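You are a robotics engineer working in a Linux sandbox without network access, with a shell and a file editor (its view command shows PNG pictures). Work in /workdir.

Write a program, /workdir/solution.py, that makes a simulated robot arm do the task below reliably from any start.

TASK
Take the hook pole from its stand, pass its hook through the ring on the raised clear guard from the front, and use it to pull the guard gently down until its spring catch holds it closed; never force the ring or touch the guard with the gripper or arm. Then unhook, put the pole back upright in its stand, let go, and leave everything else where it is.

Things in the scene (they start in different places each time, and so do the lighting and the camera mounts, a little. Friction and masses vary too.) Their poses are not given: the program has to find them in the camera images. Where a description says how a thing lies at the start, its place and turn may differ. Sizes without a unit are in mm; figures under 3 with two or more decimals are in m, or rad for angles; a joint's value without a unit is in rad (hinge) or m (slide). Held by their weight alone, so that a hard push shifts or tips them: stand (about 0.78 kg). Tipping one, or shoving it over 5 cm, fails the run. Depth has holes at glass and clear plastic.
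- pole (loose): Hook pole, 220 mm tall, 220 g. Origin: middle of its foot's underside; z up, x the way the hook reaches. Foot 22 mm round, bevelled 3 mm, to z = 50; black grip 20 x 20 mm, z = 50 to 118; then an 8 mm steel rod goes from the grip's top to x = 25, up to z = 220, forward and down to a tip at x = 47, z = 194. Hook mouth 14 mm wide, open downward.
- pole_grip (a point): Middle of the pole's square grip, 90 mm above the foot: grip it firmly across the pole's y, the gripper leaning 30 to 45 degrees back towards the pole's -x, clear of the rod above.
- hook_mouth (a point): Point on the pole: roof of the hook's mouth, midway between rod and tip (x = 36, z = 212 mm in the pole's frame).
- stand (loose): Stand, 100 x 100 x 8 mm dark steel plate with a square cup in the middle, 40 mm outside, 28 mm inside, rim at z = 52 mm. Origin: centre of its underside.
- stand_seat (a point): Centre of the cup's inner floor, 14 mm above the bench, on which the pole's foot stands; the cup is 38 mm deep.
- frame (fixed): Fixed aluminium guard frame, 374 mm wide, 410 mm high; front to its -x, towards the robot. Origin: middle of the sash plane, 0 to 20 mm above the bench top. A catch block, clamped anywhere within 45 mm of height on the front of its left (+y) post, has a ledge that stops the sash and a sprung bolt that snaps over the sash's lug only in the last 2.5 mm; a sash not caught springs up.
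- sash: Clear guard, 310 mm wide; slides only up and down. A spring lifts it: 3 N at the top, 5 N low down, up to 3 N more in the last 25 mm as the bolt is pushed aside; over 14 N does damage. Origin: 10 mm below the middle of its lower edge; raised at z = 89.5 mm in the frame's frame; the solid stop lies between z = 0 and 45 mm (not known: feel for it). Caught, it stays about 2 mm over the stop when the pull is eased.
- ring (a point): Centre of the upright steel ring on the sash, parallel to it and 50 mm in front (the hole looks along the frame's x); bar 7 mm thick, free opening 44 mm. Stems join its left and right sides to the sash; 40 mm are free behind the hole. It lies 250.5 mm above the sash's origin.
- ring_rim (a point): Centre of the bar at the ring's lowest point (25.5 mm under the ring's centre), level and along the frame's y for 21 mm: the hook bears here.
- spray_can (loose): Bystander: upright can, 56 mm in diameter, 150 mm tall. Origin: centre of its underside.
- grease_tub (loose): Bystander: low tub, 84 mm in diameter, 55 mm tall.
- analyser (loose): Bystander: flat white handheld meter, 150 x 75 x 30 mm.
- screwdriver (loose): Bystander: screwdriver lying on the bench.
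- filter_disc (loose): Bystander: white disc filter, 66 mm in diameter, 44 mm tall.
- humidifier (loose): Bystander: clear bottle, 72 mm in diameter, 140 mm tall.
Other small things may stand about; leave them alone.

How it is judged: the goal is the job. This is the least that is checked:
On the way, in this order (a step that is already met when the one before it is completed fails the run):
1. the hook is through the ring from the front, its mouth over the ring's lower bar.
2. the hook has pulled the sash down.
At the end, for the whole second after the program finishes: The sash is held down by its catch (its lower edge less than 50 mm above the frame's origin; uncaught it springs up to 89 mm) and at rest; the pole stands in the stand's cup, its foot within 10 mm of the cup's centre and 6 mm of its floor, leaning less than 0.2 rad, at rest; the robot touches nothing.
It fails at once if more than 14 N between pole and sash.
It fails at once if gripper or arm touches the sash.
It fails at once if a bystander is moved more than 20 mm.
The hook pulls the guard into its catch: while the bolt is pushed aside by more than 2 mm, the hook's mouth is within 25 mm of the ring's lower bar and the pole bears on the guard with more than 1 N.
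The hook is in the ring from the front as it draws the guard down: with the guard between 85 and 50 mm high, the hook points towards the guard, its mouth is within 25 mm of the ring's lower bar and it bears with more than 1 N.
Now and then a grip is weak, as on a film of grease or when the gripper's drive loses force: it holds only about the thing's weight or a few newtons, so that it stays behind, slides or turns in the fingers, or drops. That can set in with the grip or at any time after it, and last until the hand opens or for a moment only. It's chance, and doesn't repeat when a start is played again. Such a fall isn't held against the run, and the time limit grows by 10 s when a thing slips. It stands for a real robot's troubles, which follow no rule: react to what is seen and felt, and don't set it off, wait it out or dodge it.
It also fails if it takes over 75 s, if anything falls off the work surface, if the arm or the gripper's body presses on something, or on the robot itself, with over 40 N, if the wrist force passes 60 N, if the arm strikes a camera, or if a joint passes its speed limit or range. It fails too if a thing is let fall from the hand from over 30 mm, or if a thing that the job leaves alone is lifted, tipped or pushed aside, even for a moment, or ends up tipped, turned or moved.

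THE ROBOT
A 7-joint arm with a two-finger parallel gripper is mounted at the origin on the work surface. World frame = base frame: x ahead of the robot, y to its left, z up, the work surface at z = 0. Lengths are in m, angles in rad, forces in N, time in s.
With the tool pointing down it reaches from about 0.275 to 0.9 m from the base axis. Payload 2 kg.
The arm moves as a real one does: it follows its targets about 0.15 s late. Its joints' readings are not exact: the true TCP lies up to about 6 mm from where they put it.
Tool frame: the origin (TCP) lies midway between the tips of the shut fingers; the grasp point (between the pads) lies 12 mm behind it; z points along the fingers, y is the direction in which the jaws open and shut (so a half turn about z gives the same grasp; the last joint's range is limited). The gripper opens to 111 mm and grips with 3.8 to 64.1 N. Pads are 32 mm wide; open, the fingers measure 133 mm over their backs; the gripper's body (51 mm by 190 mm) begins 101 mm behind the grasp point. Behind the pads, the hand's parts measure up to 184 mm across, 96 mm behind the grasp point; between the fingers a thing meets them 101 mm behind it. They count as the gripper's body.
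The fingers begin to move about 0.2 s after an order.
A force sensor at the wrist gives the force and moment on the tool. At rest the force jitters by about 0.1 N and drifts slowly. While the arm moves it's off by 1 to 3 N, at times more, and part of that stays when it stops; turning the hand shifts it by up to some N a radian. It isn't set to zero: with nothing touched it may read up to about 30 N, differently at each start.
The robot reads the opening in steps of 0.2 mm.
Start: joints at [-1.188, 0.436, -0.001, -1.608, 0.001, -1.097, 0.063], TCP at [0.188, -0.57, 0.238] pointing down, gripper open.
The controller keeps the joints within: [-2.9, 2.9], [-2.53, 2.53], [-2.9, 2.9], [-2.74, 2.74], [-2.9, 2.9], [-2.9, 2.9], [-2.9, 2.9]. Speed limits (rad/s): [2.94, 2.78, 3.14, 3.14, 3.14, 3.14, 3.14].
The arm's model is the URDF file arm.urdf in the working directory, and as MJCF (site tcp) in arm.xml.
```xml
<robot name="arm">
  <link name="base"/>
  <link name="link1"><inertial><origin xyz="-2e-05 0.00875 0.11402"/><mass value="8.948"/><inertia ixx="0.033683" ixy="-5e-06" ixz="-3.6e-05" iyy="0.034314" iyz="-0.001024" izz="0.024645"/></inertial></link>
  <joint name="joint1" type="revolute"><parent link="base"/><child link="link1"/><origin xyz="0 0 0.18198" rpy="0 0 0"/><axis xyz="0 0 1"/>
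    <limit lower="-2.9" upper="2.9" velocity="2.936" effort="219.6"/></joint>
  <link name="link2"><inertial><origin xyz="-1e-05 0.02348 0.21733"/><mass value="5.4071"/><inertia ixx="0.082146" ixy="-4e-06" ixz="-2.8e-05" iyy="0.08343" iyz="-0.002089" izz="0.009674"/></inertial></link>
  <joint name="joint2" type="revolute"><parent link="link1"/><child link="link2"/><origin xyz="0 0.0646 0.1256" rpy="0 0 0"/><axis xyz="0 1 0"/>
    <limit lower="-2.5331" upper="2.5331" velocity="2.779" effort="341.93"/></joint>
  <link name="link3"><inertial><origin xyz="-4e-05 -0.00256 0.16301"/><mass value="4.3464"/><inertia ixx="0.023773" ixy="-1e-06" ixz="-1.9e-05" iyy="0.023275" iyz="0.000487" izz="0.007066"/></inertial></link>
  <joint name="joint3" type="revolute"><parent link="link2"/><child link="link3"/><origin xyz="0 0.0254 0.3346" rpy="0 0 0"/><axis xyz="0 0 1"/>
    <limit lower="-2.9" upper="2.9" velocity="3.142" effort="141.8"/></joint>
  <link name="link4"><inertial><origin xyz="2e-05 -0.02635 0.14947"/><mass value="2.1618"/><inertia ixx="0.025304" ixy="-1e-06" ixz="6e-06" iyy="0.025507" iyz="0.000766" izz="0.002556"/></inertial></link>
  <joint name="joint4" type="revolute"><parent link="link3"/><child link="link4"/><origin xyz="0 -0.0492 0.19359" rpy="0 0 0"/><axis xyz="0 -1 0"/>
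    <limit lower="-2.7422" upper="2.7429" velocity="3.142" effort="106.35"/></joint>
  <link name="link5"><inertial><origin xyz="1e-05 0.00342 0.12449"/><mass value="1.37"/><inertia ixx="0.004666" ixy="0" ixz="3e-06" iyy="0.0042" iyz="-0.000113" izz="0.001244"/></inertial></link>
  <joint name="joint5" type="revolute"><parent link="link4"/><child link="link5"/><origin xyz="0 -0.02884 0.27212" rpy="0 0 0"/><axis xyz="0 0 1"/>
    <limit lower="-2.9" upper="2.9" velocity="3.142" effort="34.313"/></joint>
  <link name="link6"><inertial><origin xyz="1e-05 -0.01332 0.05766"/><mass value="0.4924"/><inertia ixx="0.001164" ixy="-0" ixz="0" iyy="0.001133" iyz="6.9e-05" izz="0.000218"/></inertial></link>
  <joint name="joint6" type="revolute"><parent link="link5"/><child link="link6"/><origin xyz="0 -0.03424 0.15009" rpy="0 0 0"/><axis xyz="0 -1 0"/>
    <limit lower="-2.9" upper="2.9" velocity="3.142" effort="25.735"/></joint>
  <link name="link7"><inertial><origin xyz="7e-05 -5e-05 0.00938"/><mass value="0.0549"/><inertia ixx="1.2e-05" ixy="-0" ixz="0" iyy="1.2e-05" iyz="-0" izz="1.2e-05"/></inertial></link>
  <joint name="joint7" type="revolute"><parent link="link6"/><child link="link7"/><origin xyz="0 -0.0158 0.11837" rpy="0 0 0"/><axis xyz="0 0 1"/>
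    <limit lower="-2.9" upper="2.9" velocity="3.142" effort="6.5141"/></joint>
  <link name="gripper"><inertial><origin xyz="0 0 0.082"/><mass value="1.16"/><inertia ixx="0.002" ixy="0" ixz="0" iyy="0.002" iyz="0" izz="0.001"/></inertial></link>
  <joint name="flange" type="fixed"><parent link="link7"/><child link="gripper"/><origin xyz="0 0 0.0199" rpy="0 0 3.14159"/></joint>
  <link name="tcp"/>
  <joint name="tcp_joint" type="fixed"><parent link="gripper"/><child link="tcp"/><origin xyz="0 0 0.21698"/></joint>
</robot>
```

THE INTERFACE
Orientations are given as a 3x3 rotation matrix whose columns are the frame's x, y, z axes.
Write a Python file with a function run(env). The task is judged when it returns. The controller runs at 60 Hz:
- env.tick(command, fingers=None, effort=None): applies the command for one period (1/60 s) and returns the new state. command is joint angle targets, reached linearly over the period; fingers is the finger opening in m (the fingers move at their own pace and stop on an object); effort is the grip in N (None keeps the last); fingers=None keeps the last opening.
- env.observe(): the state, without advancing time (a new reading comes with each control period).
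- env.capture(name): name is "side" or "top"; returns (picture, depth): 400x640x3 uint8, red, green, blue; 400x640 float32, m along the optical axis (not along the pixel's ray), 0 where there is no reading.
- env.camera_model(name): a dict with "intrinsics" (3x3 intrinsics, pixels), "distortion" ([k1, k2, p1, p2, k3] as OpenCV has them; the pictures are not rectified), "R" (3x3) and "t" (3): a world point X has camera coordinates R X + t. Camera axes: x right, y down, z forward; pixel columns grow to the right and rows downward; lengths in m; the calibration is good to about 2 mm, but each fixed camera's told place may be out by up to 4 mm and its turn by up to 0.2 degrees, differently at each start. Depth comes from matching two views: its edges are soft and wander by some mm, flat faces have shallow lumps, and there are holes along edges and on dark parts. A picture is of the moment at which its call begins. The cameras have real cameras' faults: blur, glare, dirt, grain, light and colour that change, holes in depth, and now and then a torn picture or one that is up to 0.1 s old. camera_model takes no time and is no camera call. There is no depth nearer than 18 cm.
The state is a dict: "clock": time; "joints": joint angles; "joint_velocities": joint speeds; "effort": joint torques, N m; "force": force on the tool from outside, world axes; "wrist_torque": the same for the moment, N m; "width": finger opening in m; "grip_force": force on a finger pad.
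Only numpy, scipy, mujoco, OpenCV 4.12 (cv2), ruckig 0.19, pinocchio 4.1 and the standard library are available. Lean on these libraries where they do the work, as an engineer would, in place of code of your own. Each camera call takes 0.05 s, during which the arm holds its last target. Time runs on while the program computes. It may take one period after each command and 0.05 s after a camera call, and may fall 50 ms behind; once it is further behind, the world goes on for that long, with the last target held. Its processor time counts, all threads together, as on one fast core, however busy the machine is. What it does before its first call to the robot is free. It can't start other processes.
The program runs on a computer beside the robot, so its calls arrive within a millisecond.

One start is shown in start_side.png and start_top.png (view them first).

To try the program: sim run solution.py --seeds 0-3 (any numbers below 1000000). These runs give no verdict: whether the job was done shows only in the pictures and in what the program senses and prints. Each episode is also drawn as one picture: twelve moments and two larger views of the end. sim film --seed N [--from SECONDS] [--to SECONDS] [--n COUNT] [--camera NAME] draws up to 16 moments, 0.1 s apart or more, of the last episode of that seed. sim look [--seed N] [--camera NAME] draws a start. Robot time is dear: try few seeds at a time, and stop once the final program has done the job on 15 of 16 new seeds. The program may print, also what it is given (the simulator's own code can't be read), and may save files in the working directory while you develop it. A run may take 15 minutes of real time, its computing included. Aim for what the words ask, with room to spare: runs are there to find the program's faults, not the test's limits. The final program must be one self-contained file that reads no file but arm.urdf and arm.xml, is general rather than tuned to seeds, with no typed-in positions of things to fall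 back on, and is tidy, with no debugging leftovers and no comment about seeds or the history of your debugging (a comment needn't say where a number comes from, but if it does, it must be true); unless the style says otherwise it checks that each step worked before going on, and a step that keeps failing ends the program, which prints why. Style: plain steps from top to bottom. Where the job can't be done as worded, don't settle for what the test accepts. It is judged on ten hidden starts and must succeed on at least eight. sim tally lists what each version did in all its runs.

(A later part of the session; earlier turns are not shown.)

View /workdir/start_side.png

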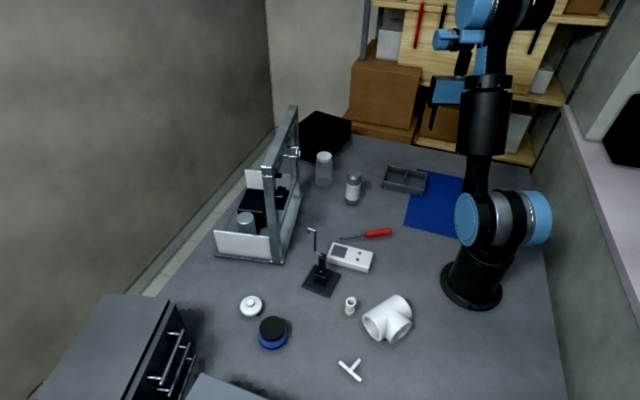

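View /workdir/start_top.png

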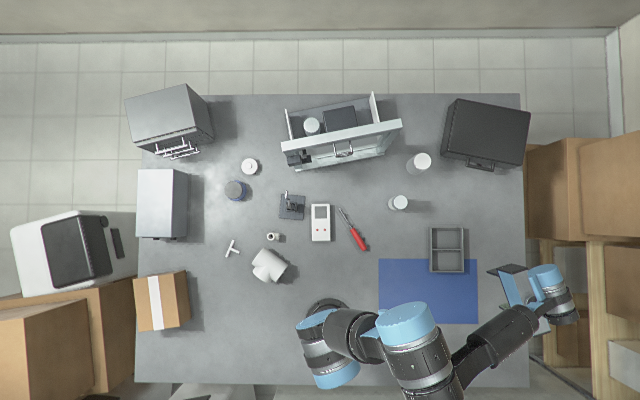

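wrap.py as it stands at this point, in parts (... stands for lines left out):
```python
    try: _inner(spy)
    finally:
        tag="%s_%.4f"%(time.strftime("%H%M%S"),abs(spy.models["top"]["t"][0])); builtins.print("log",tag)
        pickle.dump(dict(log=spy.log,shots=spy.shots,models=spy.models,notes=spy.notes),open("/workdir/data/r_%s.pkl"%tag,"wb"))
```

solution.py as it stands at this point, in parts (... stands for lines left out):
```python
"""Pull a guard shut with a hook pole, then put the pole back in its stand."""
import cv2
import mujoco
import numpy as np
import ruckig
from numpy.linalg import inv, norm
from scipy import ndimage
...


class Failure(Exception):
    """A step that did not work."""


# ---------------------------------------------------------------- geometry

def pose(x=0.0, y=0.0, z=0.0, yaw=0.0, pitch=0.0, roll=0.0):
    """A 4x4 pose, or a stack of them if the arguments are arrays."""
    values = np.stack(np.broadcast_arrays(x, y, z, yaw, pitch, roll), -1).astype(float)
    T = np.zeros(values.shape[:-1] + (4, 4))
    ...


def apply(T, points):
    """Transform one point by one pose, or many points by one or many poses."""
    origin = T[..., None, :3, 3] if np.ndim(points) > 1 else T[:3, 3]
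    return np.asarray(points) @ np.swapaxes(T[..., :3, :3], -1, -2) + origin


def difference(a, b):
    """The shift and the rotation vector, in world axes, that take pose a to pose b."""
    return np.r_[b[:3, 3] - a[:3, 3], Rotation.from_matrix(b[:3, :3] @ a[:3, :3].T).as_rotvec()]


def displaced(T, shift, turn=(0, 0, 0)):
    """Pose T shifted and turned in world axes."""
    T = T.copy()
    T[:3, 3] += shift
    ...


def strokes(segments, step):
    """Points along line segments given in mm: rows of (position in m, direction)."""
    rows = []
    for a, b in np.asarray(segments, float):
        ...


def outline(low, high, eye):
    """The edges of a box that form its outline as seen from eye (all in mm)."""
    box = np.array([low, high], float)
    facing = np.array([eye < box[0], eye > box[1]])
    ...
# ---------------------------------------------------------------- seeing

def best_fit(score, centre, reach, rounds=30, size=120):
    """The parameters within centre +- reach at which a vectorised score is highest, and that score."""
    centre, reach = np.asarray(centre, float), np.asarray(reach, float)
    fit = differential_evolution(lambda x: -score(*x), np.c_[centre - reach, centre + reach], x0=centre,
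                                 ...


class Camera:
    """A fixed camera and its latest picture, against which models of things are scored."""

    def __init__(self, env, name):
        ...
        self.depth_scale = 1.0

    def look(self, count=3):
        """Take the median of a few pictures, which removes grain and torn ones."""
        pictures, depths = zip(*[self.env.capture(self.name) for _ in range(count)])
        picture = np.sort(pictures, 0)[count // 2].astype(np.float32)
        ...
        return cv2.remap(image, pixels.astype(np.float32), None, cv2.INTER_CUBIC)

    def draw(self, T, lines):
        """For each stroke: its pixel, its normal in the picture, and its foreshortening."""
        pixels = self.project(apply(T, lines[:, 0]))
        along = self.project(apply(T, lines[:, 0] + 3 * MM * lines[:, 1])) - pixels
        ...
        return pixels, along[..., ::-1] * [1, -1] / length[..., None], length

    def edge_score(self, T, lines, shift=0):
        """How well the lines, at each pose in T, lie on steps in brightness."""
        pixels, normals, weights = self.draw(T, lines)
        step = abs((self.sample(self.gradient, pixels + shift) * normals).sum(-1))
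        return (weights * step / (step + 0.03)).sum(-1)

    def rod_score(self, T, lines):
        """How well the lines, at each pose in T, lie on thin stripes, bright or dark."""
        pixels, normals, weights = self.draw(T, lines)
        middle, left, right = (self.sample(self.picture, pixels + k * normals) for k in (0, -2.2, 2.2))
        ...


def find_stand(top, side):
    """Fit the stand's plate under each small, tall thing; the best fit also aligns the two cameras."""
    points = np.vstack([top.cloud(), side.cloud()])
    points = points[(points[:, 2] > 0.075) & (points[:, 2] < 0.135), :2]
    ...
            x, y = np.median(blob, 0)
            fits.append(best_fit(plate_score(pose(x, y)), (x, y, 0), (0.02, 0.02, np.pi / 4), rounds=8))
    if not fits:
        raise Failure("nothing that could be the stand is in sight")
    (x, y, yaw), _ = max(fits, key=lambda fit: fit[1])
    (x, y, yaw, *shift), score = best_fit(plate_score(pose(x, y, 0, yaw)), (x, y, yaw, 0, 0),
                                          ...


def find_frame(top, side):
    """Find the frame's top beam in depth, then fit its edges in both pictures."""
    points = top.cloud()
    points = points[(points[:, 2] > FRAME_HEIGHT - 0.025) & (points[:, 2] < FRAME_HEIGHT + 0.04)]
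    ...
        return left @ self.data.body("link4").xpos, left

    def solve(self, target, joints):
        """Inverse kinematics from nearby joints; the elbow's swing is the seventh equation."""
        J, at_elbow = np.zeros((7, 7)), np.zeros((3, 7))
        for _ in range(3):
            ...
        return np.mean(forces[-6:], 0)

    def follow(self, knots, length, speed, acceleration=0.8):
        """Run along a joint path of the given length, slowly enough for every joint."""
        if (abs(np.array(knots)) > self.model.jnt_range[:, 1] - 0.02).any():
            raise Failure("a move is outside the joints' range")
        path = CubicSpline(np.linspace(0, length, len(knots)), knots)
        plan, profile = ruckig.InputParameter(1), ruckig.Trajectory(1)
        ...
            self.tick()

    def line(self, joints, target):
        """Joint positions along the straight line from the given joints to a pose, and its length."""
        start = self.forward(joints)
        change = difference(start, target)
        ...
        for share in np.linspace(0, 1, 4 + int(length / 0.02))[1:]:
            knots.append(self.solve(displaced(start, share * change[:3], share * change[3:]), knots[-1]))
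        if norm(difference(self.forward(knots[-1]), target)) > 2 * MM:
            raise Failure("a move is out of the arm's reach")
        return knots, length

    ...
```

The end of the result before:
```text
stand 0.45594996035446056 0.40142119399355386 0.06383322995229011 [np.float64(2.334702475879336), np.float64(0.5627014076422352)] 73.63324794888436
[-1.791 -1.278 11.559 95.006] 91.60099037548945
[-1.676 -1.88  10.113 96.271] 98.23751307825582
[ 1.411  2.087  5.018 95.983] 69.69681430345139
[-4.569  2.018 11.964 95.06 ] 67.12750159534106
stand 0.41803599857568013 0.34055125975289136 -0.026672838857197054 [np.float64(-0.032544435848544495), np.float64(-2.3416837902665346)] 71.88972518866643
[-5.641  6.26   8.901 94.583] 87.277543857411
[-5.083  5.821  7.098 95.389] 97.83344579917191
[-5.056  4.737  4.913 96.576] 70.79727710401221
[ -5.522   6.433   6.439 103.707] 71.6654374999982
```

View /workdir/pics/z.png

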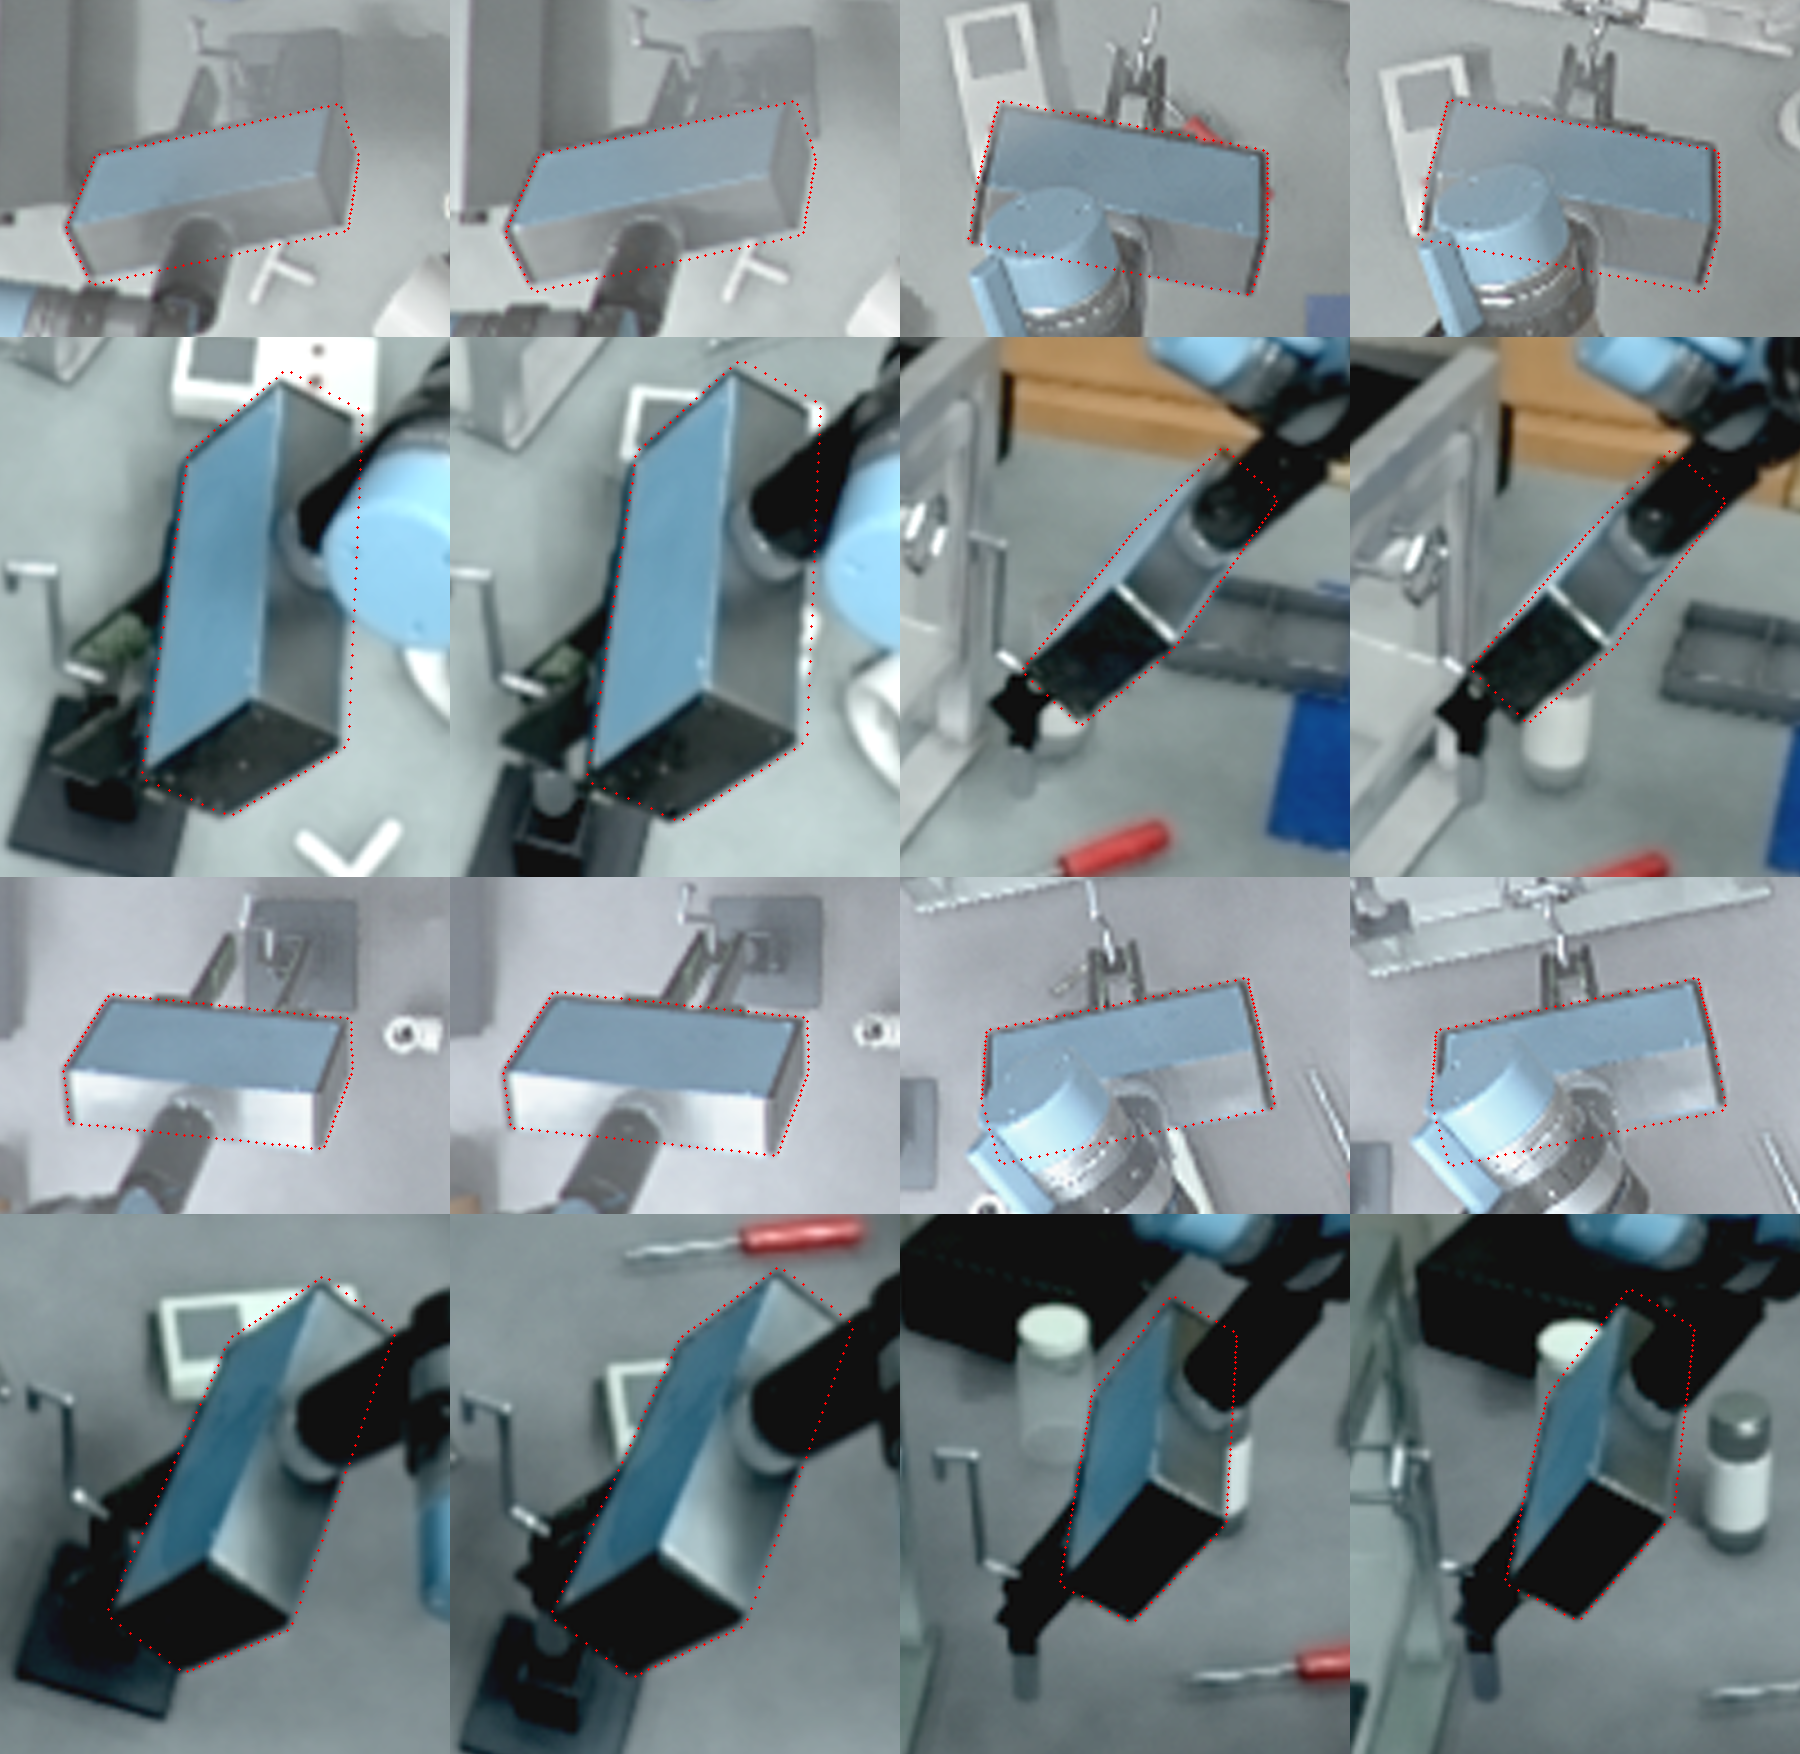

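```bash
cd /workdir; cat > solution.py <<'E'
"""Pull a guard shut with a hook pole, then put the pole back in its stand.

Things are located by fitting their outlines to both cameras' pictures. The last
millimetres to the ring, the catch and the cup's floor are felt with the wrist sensor.
"""
import cv2
import mujoco
import numpy as np
import ruckig
from numpy.linalg import inv, norm
from scipy import ndimage
from scipy.interpolate import CubicSpline
from scipy.optimize import differential_evolution
from scipy.spatial.transform import Rotation

MM = 1e-3
DT = 1 / 60
UP = np.array([0.0, 0.0, 1.0])
TRIES = 3


class Failure(Exception):
    """A step that did not work."""


# ---------------------------------------------------------------- geometry

def pose(x=0.0, y=0.0, z=0.0, yaw=0.0, pitch=0.0, roll=0.0):
    """A 4x4 pose, or a stack of them if the arguments are arrays."""
    values = np.stack(np.broadcast_arrays(x, y, z, yaw, pitch, roll), -1).astype(float)
    T = np.zeros(values.shape[:-1] + (4, 4))
    T[..., :3, :3] = Rotation.from_euler("ZYX", values[..., 3:]).as_matrix()
    T[..., :3, 3] = values[..., :3]
    T[..., 3, 3] = 1
    return T


def about(point, *motion, **named_motion):
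    """A motion whose turn is about the given point."""
    return pose(*point) @ pose(*motion, **named_motion) @ pose(*-point)


def apply(T, points):
    """Transform one point by one pose, or many points by one or many poses."""
    origin = T[..., None, :3, 3] if np.ndim(points) > 1 else T[:3, 3]
    return np.asarray(points) @ np.swapaxes(T[..., :3, :3], -1, -2) + origin


def difference(a, b):
    """The shift and the rotation vector, in world axes, that take pose a to pose b."""
    return np.r_[b[:3, 3] - a[:3, 3], Rotation.from_matrix(b[:3, :3] @ a[:3, :3].T).as_rotvec()]


def displaced(T, shift, turn=(0, 0, 0)):
    """Pose T shifted and turned in world axes."""
    T = T.copy()
    T[:3, 3] += shift
    T[:3, :3] = Rotation.from_rotvec(turn).as_matrix() @ T[:3, :3]
    return T


def at_height(T, z):
    return displaced(T, (z - T[2, 3]) * UP)


def tilt(T):
    return np.arccos(min(T[2, 2], 1))


def strokes(segments, step):
    """Points along line segments given in mm: rows of (position in m, direction)."""
    rows = []
    for a, b in np.asarray(segments, float):
        count = max(1, round(norm(b - a) / step))
        rows += [[(a + (b - a) * (i + 0.5) / count) * MM, (b - a) / norm(b - a)] for i in range(count)]
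    return np.array(rows)


def outline(low, high, eye):
    """The edges of a box that form its outline as seen from eye (all in mm)."""
    box = np.array([low, high], float)
    facing = np.array([eye < box[0], eye > box[1]])
    edges = []
    for i, j in ((0, 1), (1, 2), (2, 0)):
        for a, b in np.ndindex(2, 2):
            if facing[a, i] != facing[b, j]:
                edge = box.copy()
                edge[:, i], edge[:, j] = box[a, i], box[b, j]
                edges.append(edge)
    return edges


# The pole, in its own frame.
BENDS = [(2, 0, 119), (25, 0, 133), (25, 0, 216), (47, 0, 216), (47, 0, 196)]
ROD = strokes(list(zip(BENDS, BENDS[1:])), 4)
GRIP = np.array([0, 0, 90]) * MM
MOUTH = np.array([36, 0, 212]) * MM
HANGING_PITCH = -0.21                        # the pole's tilt when it hangs by its hook
GRASP = pose(*GRIP, pitch=np.radians(180 - 33)) @ pose(z=12 * MM, yaw=np.pi)    # the TCP, leaning 33 degrees

# The frame and its raised sash, in the frame's frame.
FRAME_HEIGHT = 410 * MM
BEAM = np.vstack([strokes([((x, -180, 410), (x, 180, 410)) for x in (-15, 15)], 15),
                  strokes([((-12, y, 410), (12, y, 410)) for y in (-187, 187)], 3)])
CORNERS = [(-50, 27.6 * np.cos(a), 340 + 27.6 * np.sin(a)) for a in np.radians(np.arange(22.5, 400, 45))]
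RING = strokes(list(zip(CORNERS, CORNERS[1:])) + [((-46, y, 340), (-12, y, 340)) for y in (-26, 26)], 4)
BAR_TOP = np.array([-50, 0, 318]) * MM       # where the hook's mouth bears
THREADING = 28 * MM                          # the mouth's height over the bar with the hook mid-hole
STANDOFF = 55 * MM                           # how far in front of the ring the hook waits

# The stand.
SEAT_HEIGHT = 14 * MM
CUP_DEPTH = 38 * MM
CARRY_HEIGHT = 175 * MM                      # of the pole's foot: above every bystander


# ---------------------------------------------------------------- seeing

def best_fit(score, centre, reach, rounds=30, size=120):
    """The parameters within centre +- reach at which a vectorised score is highest, and that score."""
    centre, reach = np.asarray(centre, float), np.asarray(reach, float)
    fit = differential_evolution(lambda x: -score(*x), np.c_[centre - reach, centre + reach], x0=centre,
                                 popsize=size // len(centre), maxiter=rounds, mutation=(0.3, 0.8),
                                 recombination=0.9, tol=0, polish=False, vectorized=True,
                                 updating="deferred", seed=0)
    return fit.x, -fit.fun


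def blobs(points, least):
    """Split points into groups that hang together on a ground grid with least points in a cell."""
    if len(points) == 0:
        return []
    cells = tuple(((points[:, :2] - points[:, :2].min(0)) / (8 * MM)).astype(int).T)
    counts = np.zeros(np.max(cells, 1) + 1)
    np.add.at(counts, cells, 1)
    labels, count = ndimage.label(counts >= least, np.ones((3, 3)))
    return [points[labels[cells] == label] for label in range(1, count + 1)]


class Camera:
    """A fixed camera and its latest picture, against which models of things are scored."""

    def __init__(self, env, name):
        self.env, self.name = env, name
        model = env.camera_model(name)
        self.K, self.R, self.t = model["intrinsics"], model["R"], model["t"]
        self.eye = -self.R.T @ self.t
        self.rectify = cv2.initUndistortRectifyMap(self.K, model["distortion"], None, self.K,
                                                   (640, 400), cv2.CV_32FC1)
        v, u = np.mgrid[:400, :640]
        self.rays = np.dstack([u, v, np.ones_like(u)]) @ inv(self.K).T @ self.R
        self.shift = np.zeros(2)             # correction of the told mounting, in pixels
        self.depth_scale = 1.0
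        self.look(5)
        self.background = self.picture
        z = self.cloud()[:, 2]
        self.depth_scale = self.eye[2] / (self.eye[2] - np.median(z[z < 0.02]))    # puts the bench at z = 0

    def look(self, count=3):
        """Take the median of a few pictures, which removes grain and torn ones."""
        pictures, depths = zip(*[self.env.capture(self.name) for _ in range(count)])
        picture = ndimage.median_filter(pictures, (count, 1, 1, 1))[count // 2] if False else np.sort(pictures, 0)[count // 2]
        self.picture = (cv2.remap(picture.astype(np.float32), *self.rectify, cv2.INTER_LINEAR) / 255 + 0.02) ** 0.7
        self.depth = cv2.remap(np.sort(depths, 0)[count // 2], *self.rectify, cv2.INTER_NEAREST)
        grey = cv2.cvtColor(self.picture, cv2.COLOR_RGB2GRAY)
        self.gradient = np.dstack([cv2.Scharr(grey, -1, 1, 0), cv2.Scharr(grey, -1, 0, 1)]) / 32

    def change(self):
        """What is new in the picture since the first one, allowing for a change of light."""
        gain = np.median(self.picture[::8, ::8] / self.background[::8, ::8], (0, 1))
        return self.picture - gain * self.background

    def cloud(self):
        """The depth readings on and above the bench within the arm's reach, as world points."""
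        points = (self.eye + self.rays * self.depth[..., None] * self.depth_scale)[self.depth > 0]
        x, y, z = points.T
        return points[(x > 0.2) & (x < 0.85) & (abs(y) < 0.55) & (z > -0.03)]

    def eye_in(self, T):
        return apply(inv(T), self.eye) / MM

    def project(self, points):
        c = points @ self.R.T + self.t
        return c[..., :2] / c[..., 2:] * np.diag(self.K)[:2] + self.K[:2, 2] + self.shift

    @staticmethod
    def sample(image, pixels):
        return cv2.remap(image, np.float32(pixels, ndmin=3) if False else pixels.astype(np.float32), None, cv2.INTER_CUBIC)

    def draw(self, T, lines):
        """For each stroke: its pixel, its normal in the picture, and its foreshortening."""
        pixels = self.project(apply(T, lines[:, 0]))
        along = self.project(apply(T, lines[:, 0] + 3 * MM * lines[:, 1])) - pixels
        length = norm(along, axis=-1)
        return pixels, along[..., ::-1] * [1, -1] / length[..., None], length

    def edge_score(self, T, lines, shift=0):
        """How well the lines, at each pose in T, lie on steps in brightness."""
        pixels, normals, weights = self.draw(T, lines)
        step = abs((self.sample(self.gradient, pixels + shift) * normals).sum(-1))
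        return (weights * step / (step + 0.03)).sum(-1)

    def rod_score(self, T, lines, image):
        """How well the lines, at each pose in T, lie on thin stripes, bright or dark."""
        pixels, normals, weights = self.draw(T, lines)
        middle, left, right = (self.sample(image, pixels + k * normals) for k in (0, -2.2, 2.2))
        stripe = np.sqrt(((middle - left) * (middle - right)).mean(-1).clip(0))
        return (weights * stripe / (stripe + 0.06)).sum(-1)


class Eyes:
    """The two cameras, and the search for each thing in their pictures."""

    def __init__(self, env):
        self.both = self.top, self.side = Camera(env, "top"), Camera(env, "side")

    def look(self):
        for camera in self.both:
            camera.look()

    def plate_score(self, near):
        in_top, in_side = (strokes(outline((-50, -50, 0), (50, 50, 8), camera.eye_in(near)), 7)
                           for camera in self.both)

        def score(x, y, yaw, u=0.0, v=0.0):
            T = near @ pose(x, y, 0, yaw)
            return self.top.edge_score(T, in_top) + self.side.edge_score(T, in_side, np.c_[u, v][:, None])
        return score

    def find_stand(self):
        """Fit the stand's plate under each small, tall thing; the best fit also aligns the two cameras."""
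        points = np.vstack([camera.cloud() for camera in self.both])
        fits = []
        for blob in blobs(points[(points[:, 2] > 0.075) & (points[:, 2] < 0.135)], 3):
            if len(blob) >= 20 and np.ptp(blob[:, :2], axis=0).max() < 0.12:
                near = pose(*np.median(blob[:, :2], 0))
                (x, y, yaw), quality = best_fit(self.plate_score(near), (0, 0, 0), (0.02, 0.02, np.pi / 4), 8)
                fits.append((quality, near @ pose(x, y, 0, yaw)))
        if not fits:
            raise Failure("nothing that could be the stand is in sight")
        near = max(fits, key=lambda fit: fit[0])[1]
        (x, y, yaw, u, v), quality = best_fit(self.plate_score(near), np.zeros(5), (0.01, 0.01, 0.1, 4, 4))
        print("stand", near[:2, 3], u, v, quality)
        if quality < 35:
            raise Failure("the stand was not recognised")
        self.side.shift = np.array([u, v])
        return near @ pose(x, y, 0, yaw)

    def find_stand_again(self, near):
        (x, y, yaw), quality = best_fit(self.plate_score(near), (0, 0, 0), (0.012, 0.012, 0.12), 15)
        print("stand moved", x, y, yaw, quality)
        return near @ pose(x, y, 0, yaw)

    def find_frame(self):
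        """Find the frame's top beam in depth, then fit its edges in both pictures."""
        points = self.top.cloud()
        level = points[abs(points[:, 2] - FRAME_HEIGHT - 8 * MM) < 33 * MM]
        beams = [blob for blob in blobs(level, 1) if 0.33 < np.ptp(blob[:, 1]) < 0.42]
        if not beams:
            raise Failure("the guard's frame is not in sight")
        beam = max(beams, key=len)
        (x, y), _, angle = cv2.minAreaRect(beam[:, :2].astype(np.float32))
        yaw = (np.radians(angle) + np.pi / 4) % (np.pi / 2) - np.pi / 4
        z_by_depth = np.percentile(beam[:, 2], 75) - FRAME_HEIGHT
        (x, y, z, yaw), quality = best_fit(
            lambda *values: sum(camera.edge_score(pose(*values), BEAM) for camera in self.both),
            (x, y, z_by_depth, yaw), (0.008, 0.008, 0.006, 0.03))
        print("frame", x, y, z, z_by_depth, yaw, quality)
        if quality < 50:
            raise Failure("the guard's frame was not recognised")
        return pose(x, y, (z + z_by_depth) / 2, yaw)

    def find_hand(self, tcp):
        """The shift from where the joints put the hand to where its body is seen."""
        edges = [strokes(outline((-25, -94, -215), (25, 94, -120), camera.eye_in(tcp)), 8) for camera in self.both]
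        shift, quality = best_fit(
            lambda *shift: sum(camera.edge_score(pose(*shift) @ tcp, lines) for camera, lines in zip(self.both, edges)),
            (0, 0, 0), (0.014, 0.014, 0.012), 15)
        print("hand", shift, quality)
        return shift

    def find_standing_pole(self, stand):
        """The pole's pose in the stand's cup."""
        seat = stand @ pose(z=SEAT_HEIGHT)
        sides = outline((-10, -10, 55), (10, 10, 118), self.side.eye_in(seat))
        grip = strokes([edge for edge in sides if edge[1, 2] > 100], 5)

        def score(*values):
            T = seat @ pose(*values[:2], 0, *values[2:])
            return sum(c.rod_score(T, ROD, c.picture) for c in self.both) + self.side.edge_score(T, grip)
        values, _ = best_fit(score, np.zeros(3), (0.004, 0.004, np.pi), 15)
        leaning, quality = best_fit(lambda *v: score(*v) - 12 * np.hypot(*v[3:]), (0, 0, values[2], 0, 0),
                                    (0.004, 0.004, 0.5, 0.2, 0.2))
        print("pole", values, _, leaning, quality)
        if quality < _ + 4:
            leaning, quality = np.r_[values, 0, 0], _
        if quality < 25:
            raise Failure("the pole is not seen in its stand")
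        return seat @ pose(*leaning[:2], 0, *leaning[2:])

    def find_held_pole(self, expected):
        """The pose of the pole, which may have slid or turned in the plane of the pads."""
        x, y, _ = self.side.eye_in(expected)
        across = 11 * np.array([-y, x, 0]) / np.hypot(x, y)
        foot = strokes([(k * across + 4 * UP, k * across + 44 * UP) for k in (-1, 1)], 5)
        images = [(camera, image) for camera in self.both for image in (camera.picture, camera.change())]

        def placed(x, y, z, pitch):
            return expected @ about(GRIP, x, y, z, 0, pitch)

        def score(*values):
            T = placed(*values)
            return sum(camera.rod_score(T, ROD, image) for camera, image in images) / 2 + self.side.edge_score(T, foot)
        near = best_fit(score, np.zeros(4), (0.01, 0.01, 0.01, 0.05), 20, 80)
        far = best_fit(score, (0, 0, 0.015, 0), (0.03, 0.008, 0.06, 0.5), 20, 200)
        print("held", *near, *far)
        values, quality = near
        if far[1] > quality + 3:
            values, quality = best_fit(score, far[0], (0.006, 0.006, 0.006, 0.05), 20, 80)
        return placed(*values), quality

    def ring_is_down(self, frame):
        def score(x, z):
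            return sum(camera.rod_score(frame @ pose(x, 0, z), RING, camera.picture) for camera in self.both)
        raised = best_fit(score, (0, 0), (0.003, 0.005), 8, 40)[1]
        lowered = best_fit(score, (0, -0.066), (0.003, 0.028), 8, 80)
        print("ring", raised, *lowered)
        return lowered[1] > raised


# ---------------------------------------------------------------- moving

JOINT_SPEED = 1.8
ELBOW_SWING = 0.32                           # to the left, which keeps the wrist off its singularity
READY = np.array([1.0, 0.8, -1.4, -2.1, 1.5, -0.9, -1.3])     # a posture with the elbow so swung
TUCK = np.array([0, -0.42, 0, 0, 0, -0.3, 0])                 # draws the hand in and up
OPENING = 60 * MM
GRIP_FORCE = 50


class Arm:
    """The arm, commanded in poses of the pole that it holds or is about to hold."""

    def __init__(self, env):
        self.env = env
        self.model = mujoco.MjModel.from_xml_path("arm.xml")
        self.data = mujoco.MjData(self.model)
        self.state = env.observe()
        self.joints = self.state["joints"].copy()
        self.grasp = GRASP                   # the TCP in the pole's frame
        self.holding = False
        self.zero = self.state["force"]

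    def tcp(self, joints):
        self.data.qpos[:] = joints
        mujoco.mj_kinematics(self.model, self.data)
        T = np.eye(4)
        T[:3, :3], T[:3, 3] = self.data.site("tcp").xmat.reshape(3, 3), self.data.site("tcp").xpos
        return T

    def pole_at(self, joints):
        return self.tcp(joints) @ inv(self.grasp)

    @property
    def here(self):
        return self.pole_at(self.state["joints"])

    @property
    def target(self):
        return self.pole_at(self.joints)

    def solve(self, pole, joints):
        """Inverse kinematics from nearby joints; the elbow's swing is the seventh equation."""
        J, at_elbow = np.zeros((7, 7)), np.zeros((3, 7))
        elbow = self.data.body("link4")
        for _ in range(3):
            error = difference(self.tcp(joints), pole @ self.grasp)
            x, y, _ = self.data.body("link6").xpos
            left = np.array([-y, x, 0]) / np.hypot(x, y)
            mujoco.mj_comPos(self.model, self.data)
            mujoco.mj_jacSite(self.model, self.data, J[:3], J[3:6], 0)
            mujoco.mj_jacBody(self.model, self.data, at_elbow, None, elbow.id)
            J[6] = left @ at_elbow
            error = np.r_[error, ELBOW_SWING - left @ elbow.xpos]
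            joints = joints + J.T @ np.linalg.solve(J @ J.T + 1e-5 * np.eye(7), error)
        return joints

    def tick(self, **hand):
        self.state = self.env.tick(self.joints, **hand)
        if self.holding and self.state["width"] < 4 * MM:
            raise Failure("the pole has dropped from the hand")

    def rest(self, seconds=0.35):
        """Hold still; returns the force on the tool, relative to self.zero."""
        forces = []
        for _ in range(round(seconds / DT)):
            self.tick()
            forces.append(self.state["force"])
        return np.mean(forces[-8:], 0) - self.zero

    def tare(self):
        self.zero = self.zero + self.rest()

    def open(self):
        self.holding = False
        self.tick(fingers=OPENING)
        self.rest(0.6)

    def close(self):
        """Close lightly, so that the pole can settle between the pads, then firmly; True if it is held."""
        self.tick(fingers=0, effort=10)
        self.rest(0.7)
        self.tick(effort=GRIP_FORCE)
        self.rest(0.4)
        self.holding = abs(self.state["width"] - 20 * MM) < 1.5 * MM
        return self.holding

    def grip_is_good(self):
        """Whether the fingers press firmly on the pole's grip, near its middle and at the intended lean."""
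        x, _, z = apply(self.grasp, (0, 0, -12 * MM)) - GRIP
        turn = norm(difference(self.grasp, GRASP)[3:])
        return (abs(x) < 15 * MM and abs(z) < 15 * MM and turn < 0.12
                and abs(self.state["width"] - 20 * MM) < 1 * MM and self.state["grip_force"] > GRIP_FORCE / 2)

    def follow(self, knots, length, speed, acceleration=0.8):
        """Run along a joint path of the given length, slowly enough for every joint."""
        if (abs(np.array(knots)) > self.model.jnt_range[:, 1] - 0.02).any():
            raise Failure("a move is outside the joints' range")
        path = CubicSpline(np.linspace(0, length, len(knots)), knots)
        plan, profile = ruckig.InputParameter(1), ruckig.Trajectory(1)
        plan.target_position = [length]
        plan.max_velocity = [min(speed, JOINT_SPEED / (abs(path(path.x, 1)).max() + 1e-6))]
        plan.max_acceleration, plan.max_jerk = [acceleration], [8 * acceleration]
        ruckig.Ruckig(1).calculate(plan, profile)
        for t in np.arange(DT, profile.duration + DT, DT):
            self.joints = path(profile.at_time(min(t, profile.duration))[0][0])
            self.tick()

    def line(self, joints, pole):
        """Joint positions along the straight line from the given joints to a pose, and its length."""
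        start = self.pole_at(joints)
        change = difference(start, pole)
        length = max(norm(change[:3]), 0.25 * norm(change[3:]), 1e-4)
        knots = [joints]
        for share in np.linspace(0, 1, 4 + int(length / 0.02))[1:]:
            knots.append(self.solve(displaced(start, share * change[:3], share * change[3:]), knots[-1]))
        if norm(difference(self.pole_at(knots[-1]), pole)) > 2 * MM:
            raise Failure("a move is out of the arm's reach")
        return knots, length

    def move(self, pole, speed=0.35):
        self.follow(*self.line(self.joints, pole), speed)

    def swing_round_to(self, pole):
        """Go from the start posture to a pose, with the hand drawn in on the way."""
        goal = self.line(READY, pole)[0][-1]
        self.follow([self.joints, (self.joints + goal) / 2 + TUCK, goal], 1.0, speed=0.8, acceleration=1.2)

    def feel(self, direction, distance, speed, rise=1.5, limit=5.0):
        """Creep along a direction; True if stopped by a quick rise in resistance or by the force limit."""
        start, forces = self.target, []
        for travel in np.linspace(0, distance, 1 + int(distance / speed / DT))[1:]:
            self.joints = self.solve(displaced(start, travel * direction), self.joints)
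            self.tick()
            forces.append(self.state["force"] - self.zero)
            now = np.mean(forces[-3:], 0)
            if norm(now) > limit or (len(forces) > 18 and (np.median(forces[-32:-10], 0) - now) @ direction > rise):
                return True
        return False


# ---------------------------------------------------------------- the steps

def measure_grasp(arm, eyes):
    """Look at the held pole and note how it sits in the hand."""
    arm.tare()
    eyes.look()
    pole, quality = eyes.find_held_pole(arm.here)
    if quality < 15:
        raise Failure("the pole is not seen in the hand")
    arm.grasp = inv(pole) @ arm.tcp(arm.state["joints"])


def before_ring(frame, sash_drop=0.0):
    """The pole's pose with the hook in line with the ring's hole, in front of it."""
    return frame @ pose(*BAR_TOP - MOUTH) @ pose(-STANDOFF, 0, THREADING - sash_drop)


def aloft(pole, frame):
    """The pose at carrying height above a pose, drawn back to pass the ring and the catch block."""
    excess = (inv(frame) @ pole)[0, 3] - (BAR_TOP[0] - MOUTH[0] - STANDOFF)
    return at_height(displaced(pole, -max(excess, 0) * frame[:3, 0]), CARRY_HEIGHT)


def clear_of(pole):
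    """Where the open hand waits: back along its fingers, above the hook."""
    return pole @ pose(-0.09, 0, 0.17)


def take_pole(arm, eyes, stand, pole):
    """Grip the pole and lift it out of the cup."""
    for _ in range(TRIES):
        arm.grasp = GRASP
        arm.move(pole)
        arm.rest()
        eyes.look()
        sideways = eyes.find_hand(arm.tcp(arm.state["joints"])) @ pole[:3, 1]
        arm.grasp = pose(y=-sideways) @ GRASP
        arm.move(pole)
        if arm.close():
            arm.tare()
            arm.move(displaced(pole, 15 * MM * UP), 0.08)
            weight = -arm.rest(0.5)[2]
            print("weight", weight, arm.state["grip_force"])
            if weight > 1.2 and arm.grip_is_good():
                arm.move(at_height(pole, SEAT_HEIGHT + CUP_DEPTH + 15 * MM), 0.15)
                return
            arm.feel(-UP, 15 * MM, 0.02, rise=3)
        print("The pole did not come with the hand; gripping it again.")
        arm.open()
        arm.move(clear_of(pole))
        arm.rest()
        eyes.look()
        pole = eyes.find_standing_pole(eyes.find_stand_again(stand))
    raise Failure("the pole could not be lifted from its stand")


def hook_ring(arm, eyes, frame):
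    """Pass the hook through the ring until the rod touches the bar, then centre the mouth over it."""
    forward, waiting = frame[:3, 0], before_ring(frame)
    for _ in range(TRIES):
        arm.move(waiting)
        measure_grasp(arm, eyes)
        arm.move(waiting @ pose(STANDOFF - 27 * MM), 0.15)
        arm.tare()
        blocked = arm.feel(forward, 25 * MM, 0.015)
        touched = not blocked and arm.feel(forward, 16 * MM, 0.005)
        depth = (inv(waiting) @ arm.here)[0, 3] - STANDOFF
        print("touch", blocked, touched, depth)
        if (blocked or touched) and depth > -3 * MM:
            arm.move(waiting @ pose(STANDOFF + depth - 4 * MM))
            return
        print("The hook did not find the ring's hole; looking again.")
    raise Failure("the hook could not be passed through the ring")


def pull_to_stop(arm):
    """With the hook on the bar, draw the sash past the bolt to its stop; True if the stop was felt."""
    z = arm.here[2, 3]
    if not arm.feel(-UP, 72 * MM, 0.014, rise=1.0, limit=9):                 # to the bolt
        return False
    print("bolt", z - arm.here[2, 3]); z = arm.here[2, 3]
    r = (arm.feel(-UP, 13 * MM, 0.008, rise=np.inf, limit=11)              # pushing the bolt aside
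            or arm.feel(-UP, 7 * MM, 0.008, limit=9)
            or arm.feel(-UP, 14 * MM, 0.003, limit=9))                       # the last stretch
    print("stop", r, z - arm.here[2, 3])
    return r


def ease_off(arm, highest):
    """Raise the hook until the sash no longer bears on it, but not above a given height."""
    while arm.target[2, 3] < highest and arm.state["force"][2] - arm.zero[2] > 1:
        arm.feel(UP, 2 * MM, 0.02, limit=np.inf)


def regrip_on_ring(arm, eyes):
    """Hang the pole on the ring, let go, and grip it afresh."""
    print("The pole has slipped; hanging it on the ring to grip it again.")
    for _ in range(TRIES):
        yaw = np.arctan2(-arm.target[0, 1], arm.target[1, 1])
        arm.feel(-UP, 40 * MM, 0.015, limit=2)
        upright = pose(*apply(arm.here, MOUTH), yaw) @ pose(*-MOUTH)
        hanging = upright @ about(MOUTH, pitch=HANGING_PITCH)
        arm.move(hanging, 0.06)
        arm.rest()
        arm.open()
        arm.grasp = pose(y=arm.grasp[1, 3]) @ GRASP
        arm.move(hanging, 0.1)
        arm.rest()
        if arm.close():
            arm.move(displaced(hanging, 5 * MM * UP), 0.05)
            arm.move(displaced(upright, 5 * MM * UP), 0.06)
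            measure_grasp(arm, eyes)
            if arm.grip_is_good():
                return
    raise Failure("the pole could not be gripped again on the ring")


def close_guard(arm, eyes):
    """Pull the sash into its catch; returns the pole's pose with the hook resting on the lowered bar."""
    for _ in range(TRIES):
        if not arm.grip_is_good():
            regrip_on_ring(arm, eyes)
        arm.tare()
        z = arm.here[2, 3]
        if not arm.feel(-UP, THREADING + 15 * MM, 0.014):
            raise Failure("the hook did not meet the ring's bar")
        top = arm.here[2, 3]
        print("bar", z - top)
        stopped = pull_to_stop(arm)
        bottom = arm.target[2, 3]
        ease_off(arm, top + 3 * MM)
        print("eased", arm.here[2, 3] - bottom)
        caught = stopped and arm.here[2, 3] - bottom < 10 * MM and top - bottom > 40 * MM
        measure_grasp(arm, eyes)
        if caught:
            if not arm.grip_is_good():
                regrip_on_ring(arm, eyes)
            return
        print("The catch did not take the sash.")
        regrip_on_ring(arm, eyes)
    raise Failure("the catch does not hold the sash")


def unhook(arm, frame):
    """Lift the hook to the middle of the ring's hole and draw it out."""
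    for _ in range(TRIES):
        arm.tare()
        arm.feel(-UP, 40 * MM, 0.006, rise=1.0, limit=1.5)
        start = displaced(arm.here, THREADING * UP)
        arm.move(start, 0.05)
        arm.tare()
        if not arm.feel(-frame[:3, 0], 25 * MM, 0.015):
            arm.move(displaced(start, -STANDOFF * frame[:3, 0]))
            return
        print("The hook caught on the ring; feeling for the bar again.")
        arm.move(start, 0.03)
    raise Failure("the hook does not come out of the ring")


def stand_pole(arm, eyes, stand, heading):
    """Lower the pole's foot to the floor of the cup."""
    for _ in range(TRIES):
        measure_grasp(arm, eyes)
        stand = eyes.find_stand_again(stand)
        seat = displaced(heading, apply(stand, (0, 0, SEAT_HEIGHT)) - heading[:3, 3])
        arm.move(seat @ pose(z=CUP_DEPTH + 8 * MM), 0.1)
        arm.tare()
        if arm.feel(-UP, CUP_DEPTH, 0.025, rise=2.5, limit=7) or arm.feel(-UP, 20 * MM, 0.01, limit=7):
            print("floor", arm.here[2, 3] - SEAT_HEIGHT, arm.state["force"] - arm.zero)
            if arm.here[2, 3] < SEAT_HEIGHT + 10 * MM:
                arm.move(arm.here)
                return
        print("The foot did not reach the cup's floor; looking again.")
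        arm.move(seat @ pose(z=CUP_DEPTH + 20 * MM), 0.1)
    raise Failure("the pole could not be put into its stand")


def do_job(env):
    arm = Arm(env)
    eyes = Eyes(env)

    # Find the things.
    stand = eyes.find_stand()
    frame = eyes.find_frame()
    pole = eyes.find_standing_pole(stand)

    # Take the pole to the ring.
    arm.tick(fingers=OPENING)
    arm.swing_round_to(clear_of(pole))
    take_pole(arm, eyes, stand, pole)
    arm.move(aloft(pole, frame))
    arm.move(aloft(before_ring(frame), frame))

    # Pull the guard into its catch.
    hook_ring(arm, eyes, frame)
    close_guard(arm, eyes)
    unhook(arm, frame)

    # Put the pole back.
    arm.move(aloft(arm.target, frame))
    arm.move(aloft(pole, frame))
    arm.move(at_height(pole, SEAT_HEIGHT + CUP_DEPTH + 25 * MM))
    stand_pole(arm, eyes, stand, pole)
    arm.open()
    arm.move(clear_of(arm.target))

    # Check the result.
    arm.rest()
    eyes.look()
    if tilt(eyes.find_standing_pole(eyes.find_stand_again(stand))) > 0.2:
        raise Failure("the pole leans in its stand")
    if not eyes.ring_is_down(frame):
        raise Failure("the guard is not down")


def run(env):
    try:
        do_job(env)
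        print("Done: the guard is closed and the pole is back in its stand.")
    except Failure as failure:
        print(f"Stopped: {failure}.")
E
python3 - <<'E'
s=open("/workdir/solution.py").read()
s=s.replace("ndimage.median_filter(pictures, (count, 1, 1, 1))[count // 2] if False else ","").replace("np.float32(pixels, ndmin=3) if False else ","")
open("/workdir/solution.py","w").write(s)
w=open("/workdir/wrap.py").read()
w=w.replace("        pickle.dump(","        spy.shots=[(n,st,(cv2.imencode('.png',a)[1].tobytes(),cv2.imencode('.png',(b*1e4).clip(0,65535).astype(np.uint16))[1].tobytes())) for n,st,(a,b) in spy.shots[:110]]\n        pickle.dump(")
open("/workdir/wrap.py","w").write(w)
E
cat solution.py wrap.py > dev.py; sim run dev.py --seeds 2-5
```

```text
seed 2: ran (29.34 s, 2.42 s of it while the program computed)
  peaks (forces smoothed over 0.04 s; joint_speed as a share of its limit): {'wrist_N': 3.66, 'joint_speed': 0.62}
  printed:
      1.0 stand [0.5114, 0.253] -0.5923 1.6146 67.3624
      1.1 frame 0.6714 -0.0268 0.0157 0.0135 -0.1604 86.5072
      1.3 pole [-0.0002, 0.0015, 0.2164] 47.3937 [0.0004, 0.002, 0.254, -0.0094, 0.0078] 47.1961
      5.5 hand [0.0043, 0.0045, 0.0033] 80.4436
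      8.2 weight 0.076 49.8896
      8.9 The pole did not come with the hand; gripping it again.
     11.4 stand moved -0.0007 0.0002 0.0332 67.4981
     11.5 pole [0.0005, -0.0018, 0.2111] 47.807 [0.0022, -0.0007, 0.2623, -0.0131, 0.0103] 48.1034
     13.4 hand [0.0037, 0.0053, 0.0051] 78.4507
     16.1 weight -0.2717 49.6427
     16.8 The pole did not come with the hand; gripping it again.
     19.3 stand moved 0.0001 -0.0041 0.0133 67.2327
     19.5 pole [-0.0013, 0.0005, 0.2238] 46.4998 [-0.0007, 0.0024, 0.2819, -0.0097, 0.0182] 46.6142
     21.3 hand [0.0018, 0.0037, 0.0114] 77.3534
     24.0 weight -0.0352 49.9424
     24.8 The pole did not come with the hand; gripping it again.
     27.2 stand moved -0.0003 -0.0038 0.0314 67.2039
     27.4 pole [0.0001, -0.0009, 0.2145] 48.5675 [0.0, 0.001, 0.3001, -0.0053, 0.022] 48.7899
     27.4 Stopped: the pole could not be lifted from its stand.
    log 065415_0.0135
seed 3: stopped at 16.30 s: the program stopped with an error, or used up its computing time (16.3 s, 1.17 s of it while the program computed)
  peaks (forces smoothed over 0.04 s; joint_speed as a share of its limit): {'wrist_N': 3.52, 'joint_speed': 0.62}
  printed:
    Traceback (most recent call last):
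      File "/workdir/dev.py", line 710, in run
        try: _inner(spy)
             ~~~~~~^^^^^
      File "/workdir/dev.py", line 689, in run
        do_job(env)
        ~~~~~~^^^^^
      File "/workdir/dev.py", line 666, in do_job
        hook_ring(arm, eyes, frame)
        ~~~~~~~~~^^^^^^^^^^^^^^^^^^
      File "/workdir/dev.py", line 539, in hook_ring
        print("touch", blocked, touched, depth)
        ~~~~~^^^^^^^^^^^^^^^^^^^^^^^^^^^^^^^^^^
      File "/workdir/dev.py", line 708, in say
        builtins.print("%5.1f"%env.observe()["clock"],*[np.round(x,4).tolist() if not isinstance(x,(str,Exception)) else x for x in a]); spy.notes.append((env.observe()["clock"],a))
                                                        ~~~~~~~~^^^^^
    numpy._core._exceptions._UFuncOutputCastingError: Cannot cast ufunc 'multiply' output from dtype('float64') to dtype('bool') with casting rule 'same_kind'
      1.0 stand [0.5684, 0.2374] -0.0556 0.5489 72.5764
      1.1 frame 0.66 -0.0378 0.0137 0.0135 0.033 81.2258
      1.3 pole [0.0005, 0.0009, -0.0625] 49.8685 [-0.0002, 0.0011, -0.0524, 0.0037, 0.0029] 49.8616
      5.4 hand [-0.0015, -0.0032, 0.0051] 85.2091
      8.1 weight 3.8884 49.8278
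     12.5 held [-0.002, 0.0012, -0.0031, 0.0017] 40.1305 [-0.0019, 0.0011, -0.0033, 0.0006] 40.1161
    log 065359_0.0146
seed 4: stopped at 16.34 s: the program stopped with an error, or used up its computing time (16.34 s, 1.04 s of it while the program computed)
  peaks (forces smoothed over 0.04 s; joint_speed as a share of its limit): {'wrist_N': 3.43, 'joint_speed': 0.62}
  printed:
    Traceback (most recent call last):
      File "/workdir/dev.py", line 710, in run
        try: _inner(spy)
             ~~~~~~^^^^^
      File "/workdir/dev.py", line 689, in run
        do_job(env)
        ~~~~~~^^^^^
      File "/workdir/dev.py", line 666, in do_job
        hook_ring(arm, eyes, frame)
        ~~~~~~~~~^^^^^^^^^^^^^^^^^^
      File "/workdir/dev.py", line 539, in hook_ring
        print("touch", blocked, touched, depth)
        ~~~~~^^^^^^^^^^^^^^^^^^^^^^^^^^^^^^^^^^
      File "/workdir/dev.py", line 708, in say
        builtins.print("%5.1f"%env.observe()["clock"],*[np.round(x,4).tolist() if not isinstance(x,(str,Exception)) else x for x in a]); spy.notes.append((env.observe()["clock"],a))
                                                        ~~~~~~~~^^^^^
    numpy._core._exceptions._UFuncOutputCastingError: Cannot cast ufunc 'multiply' output from dtype('float64') to dtype('bool') with casting rule 'same_kind'
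      0.9 stand [0.4664, 0.2045] -0.8405 0.8447 70.8278
      1.0 frame 0.6937 0.0008 0.0148 0.0157 -0.1701 85.778
      1.1 pole [0.0004, 0.0007, 0.1378] 47.386 [0.0015, 0.0039, 0.2021, -0.0094, 0.0236] 48.3892
      5.4 hand [-0.0032, -0.0001, 0.0024] 80.0018
      7.9 weight 5.5029 49.7935
     12.0 held [-0.0004, -0.0004, -0.0063, 0.0129] 37.4352 [-0.0004, -0.0003, -0.006, 0.0108] 37.4735
    log 065400_0.0121
seed 5: stopped at 16.27 s: the program stopped with an error, or used up its computing time (16.27 s, 1.03 s of it while the program computed)
  peaks (forces smoothed over 0.04 s; joint_speed as a share of its limit): {'wrist_N': 3.0, 'joint_speed': 0.47}
  printed:
    Traceback (most recent call last):
      File "/workdir/dev.py", line 710, in run
        try: _inner(spy)
             ~~~~~~^^^^^
      File "/workdir/dev.py", line 689, in run
        do_job(env)
        ~~~~~~^^^^^
      File "/workdir/dev.py", line 666, in do_job
        hook_ring(arm, eyes, frame)
        ~~~~~~~~~^^^^^^^^^^^^^^^^^^
      File "/workdir/dev.py", line 539, in hook_ring
        print("touch", blocked, touched, depth)
        ~~~~~^^^^^^^^^^^^^^^^^^^^^^^^^^^^^^^^^^
      File "/workdir/dev.py", line 708, in say
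        builtins.print("%5.1f"%env.observe()["clock"],*[np.round(x,4).tolist() if not isinstance(x,(str,Exception)) else x for x in a]); spy.notes.append((env.observe()["clock"],a))
                                                        ~~~~~~~~^^^^^
    numpy._core._exceptions._UFuncOutputCastingError: Cannot cast ufunc 'multiply' output from dtype('float64') to dtype('bool') with casting rule 'same_kind'
      0.9 stand [0.4007, -0.2122] -0.4862 0.1085 62.1882
      1.0 frame 0.6896 0.0433 0.0069 0.0065 -0.0854 85.3549
      1.1 pole [-0.0002, 0.0004, -0.0937] 45.2048 [-0.0013, 0.004, 0.0094, 0.0067, 0.0372] 46.2715
      5.1 hand [-0.004, 0.0006, 0.003] 61.5338
      7.6 weight 2.5487 49.9995
     12.0 held [0.0016, -0.0021, -0.0095, -0.0084] 38.2617 [0.0007, -0.0012, -0.0088, -0.0044] 38.216
    log 065402_0.0063
seed 2 drawn, picture: /workdir/pics/film_12_2.png
seed 3 drawn, picture: /workdir/pics/film_12_3.png
seed 4 drawn, picture: /workdir/pics/film_12_4.png
seed 5 drawn, picture: /workdir/pics/film_12_5.png
4 run
```

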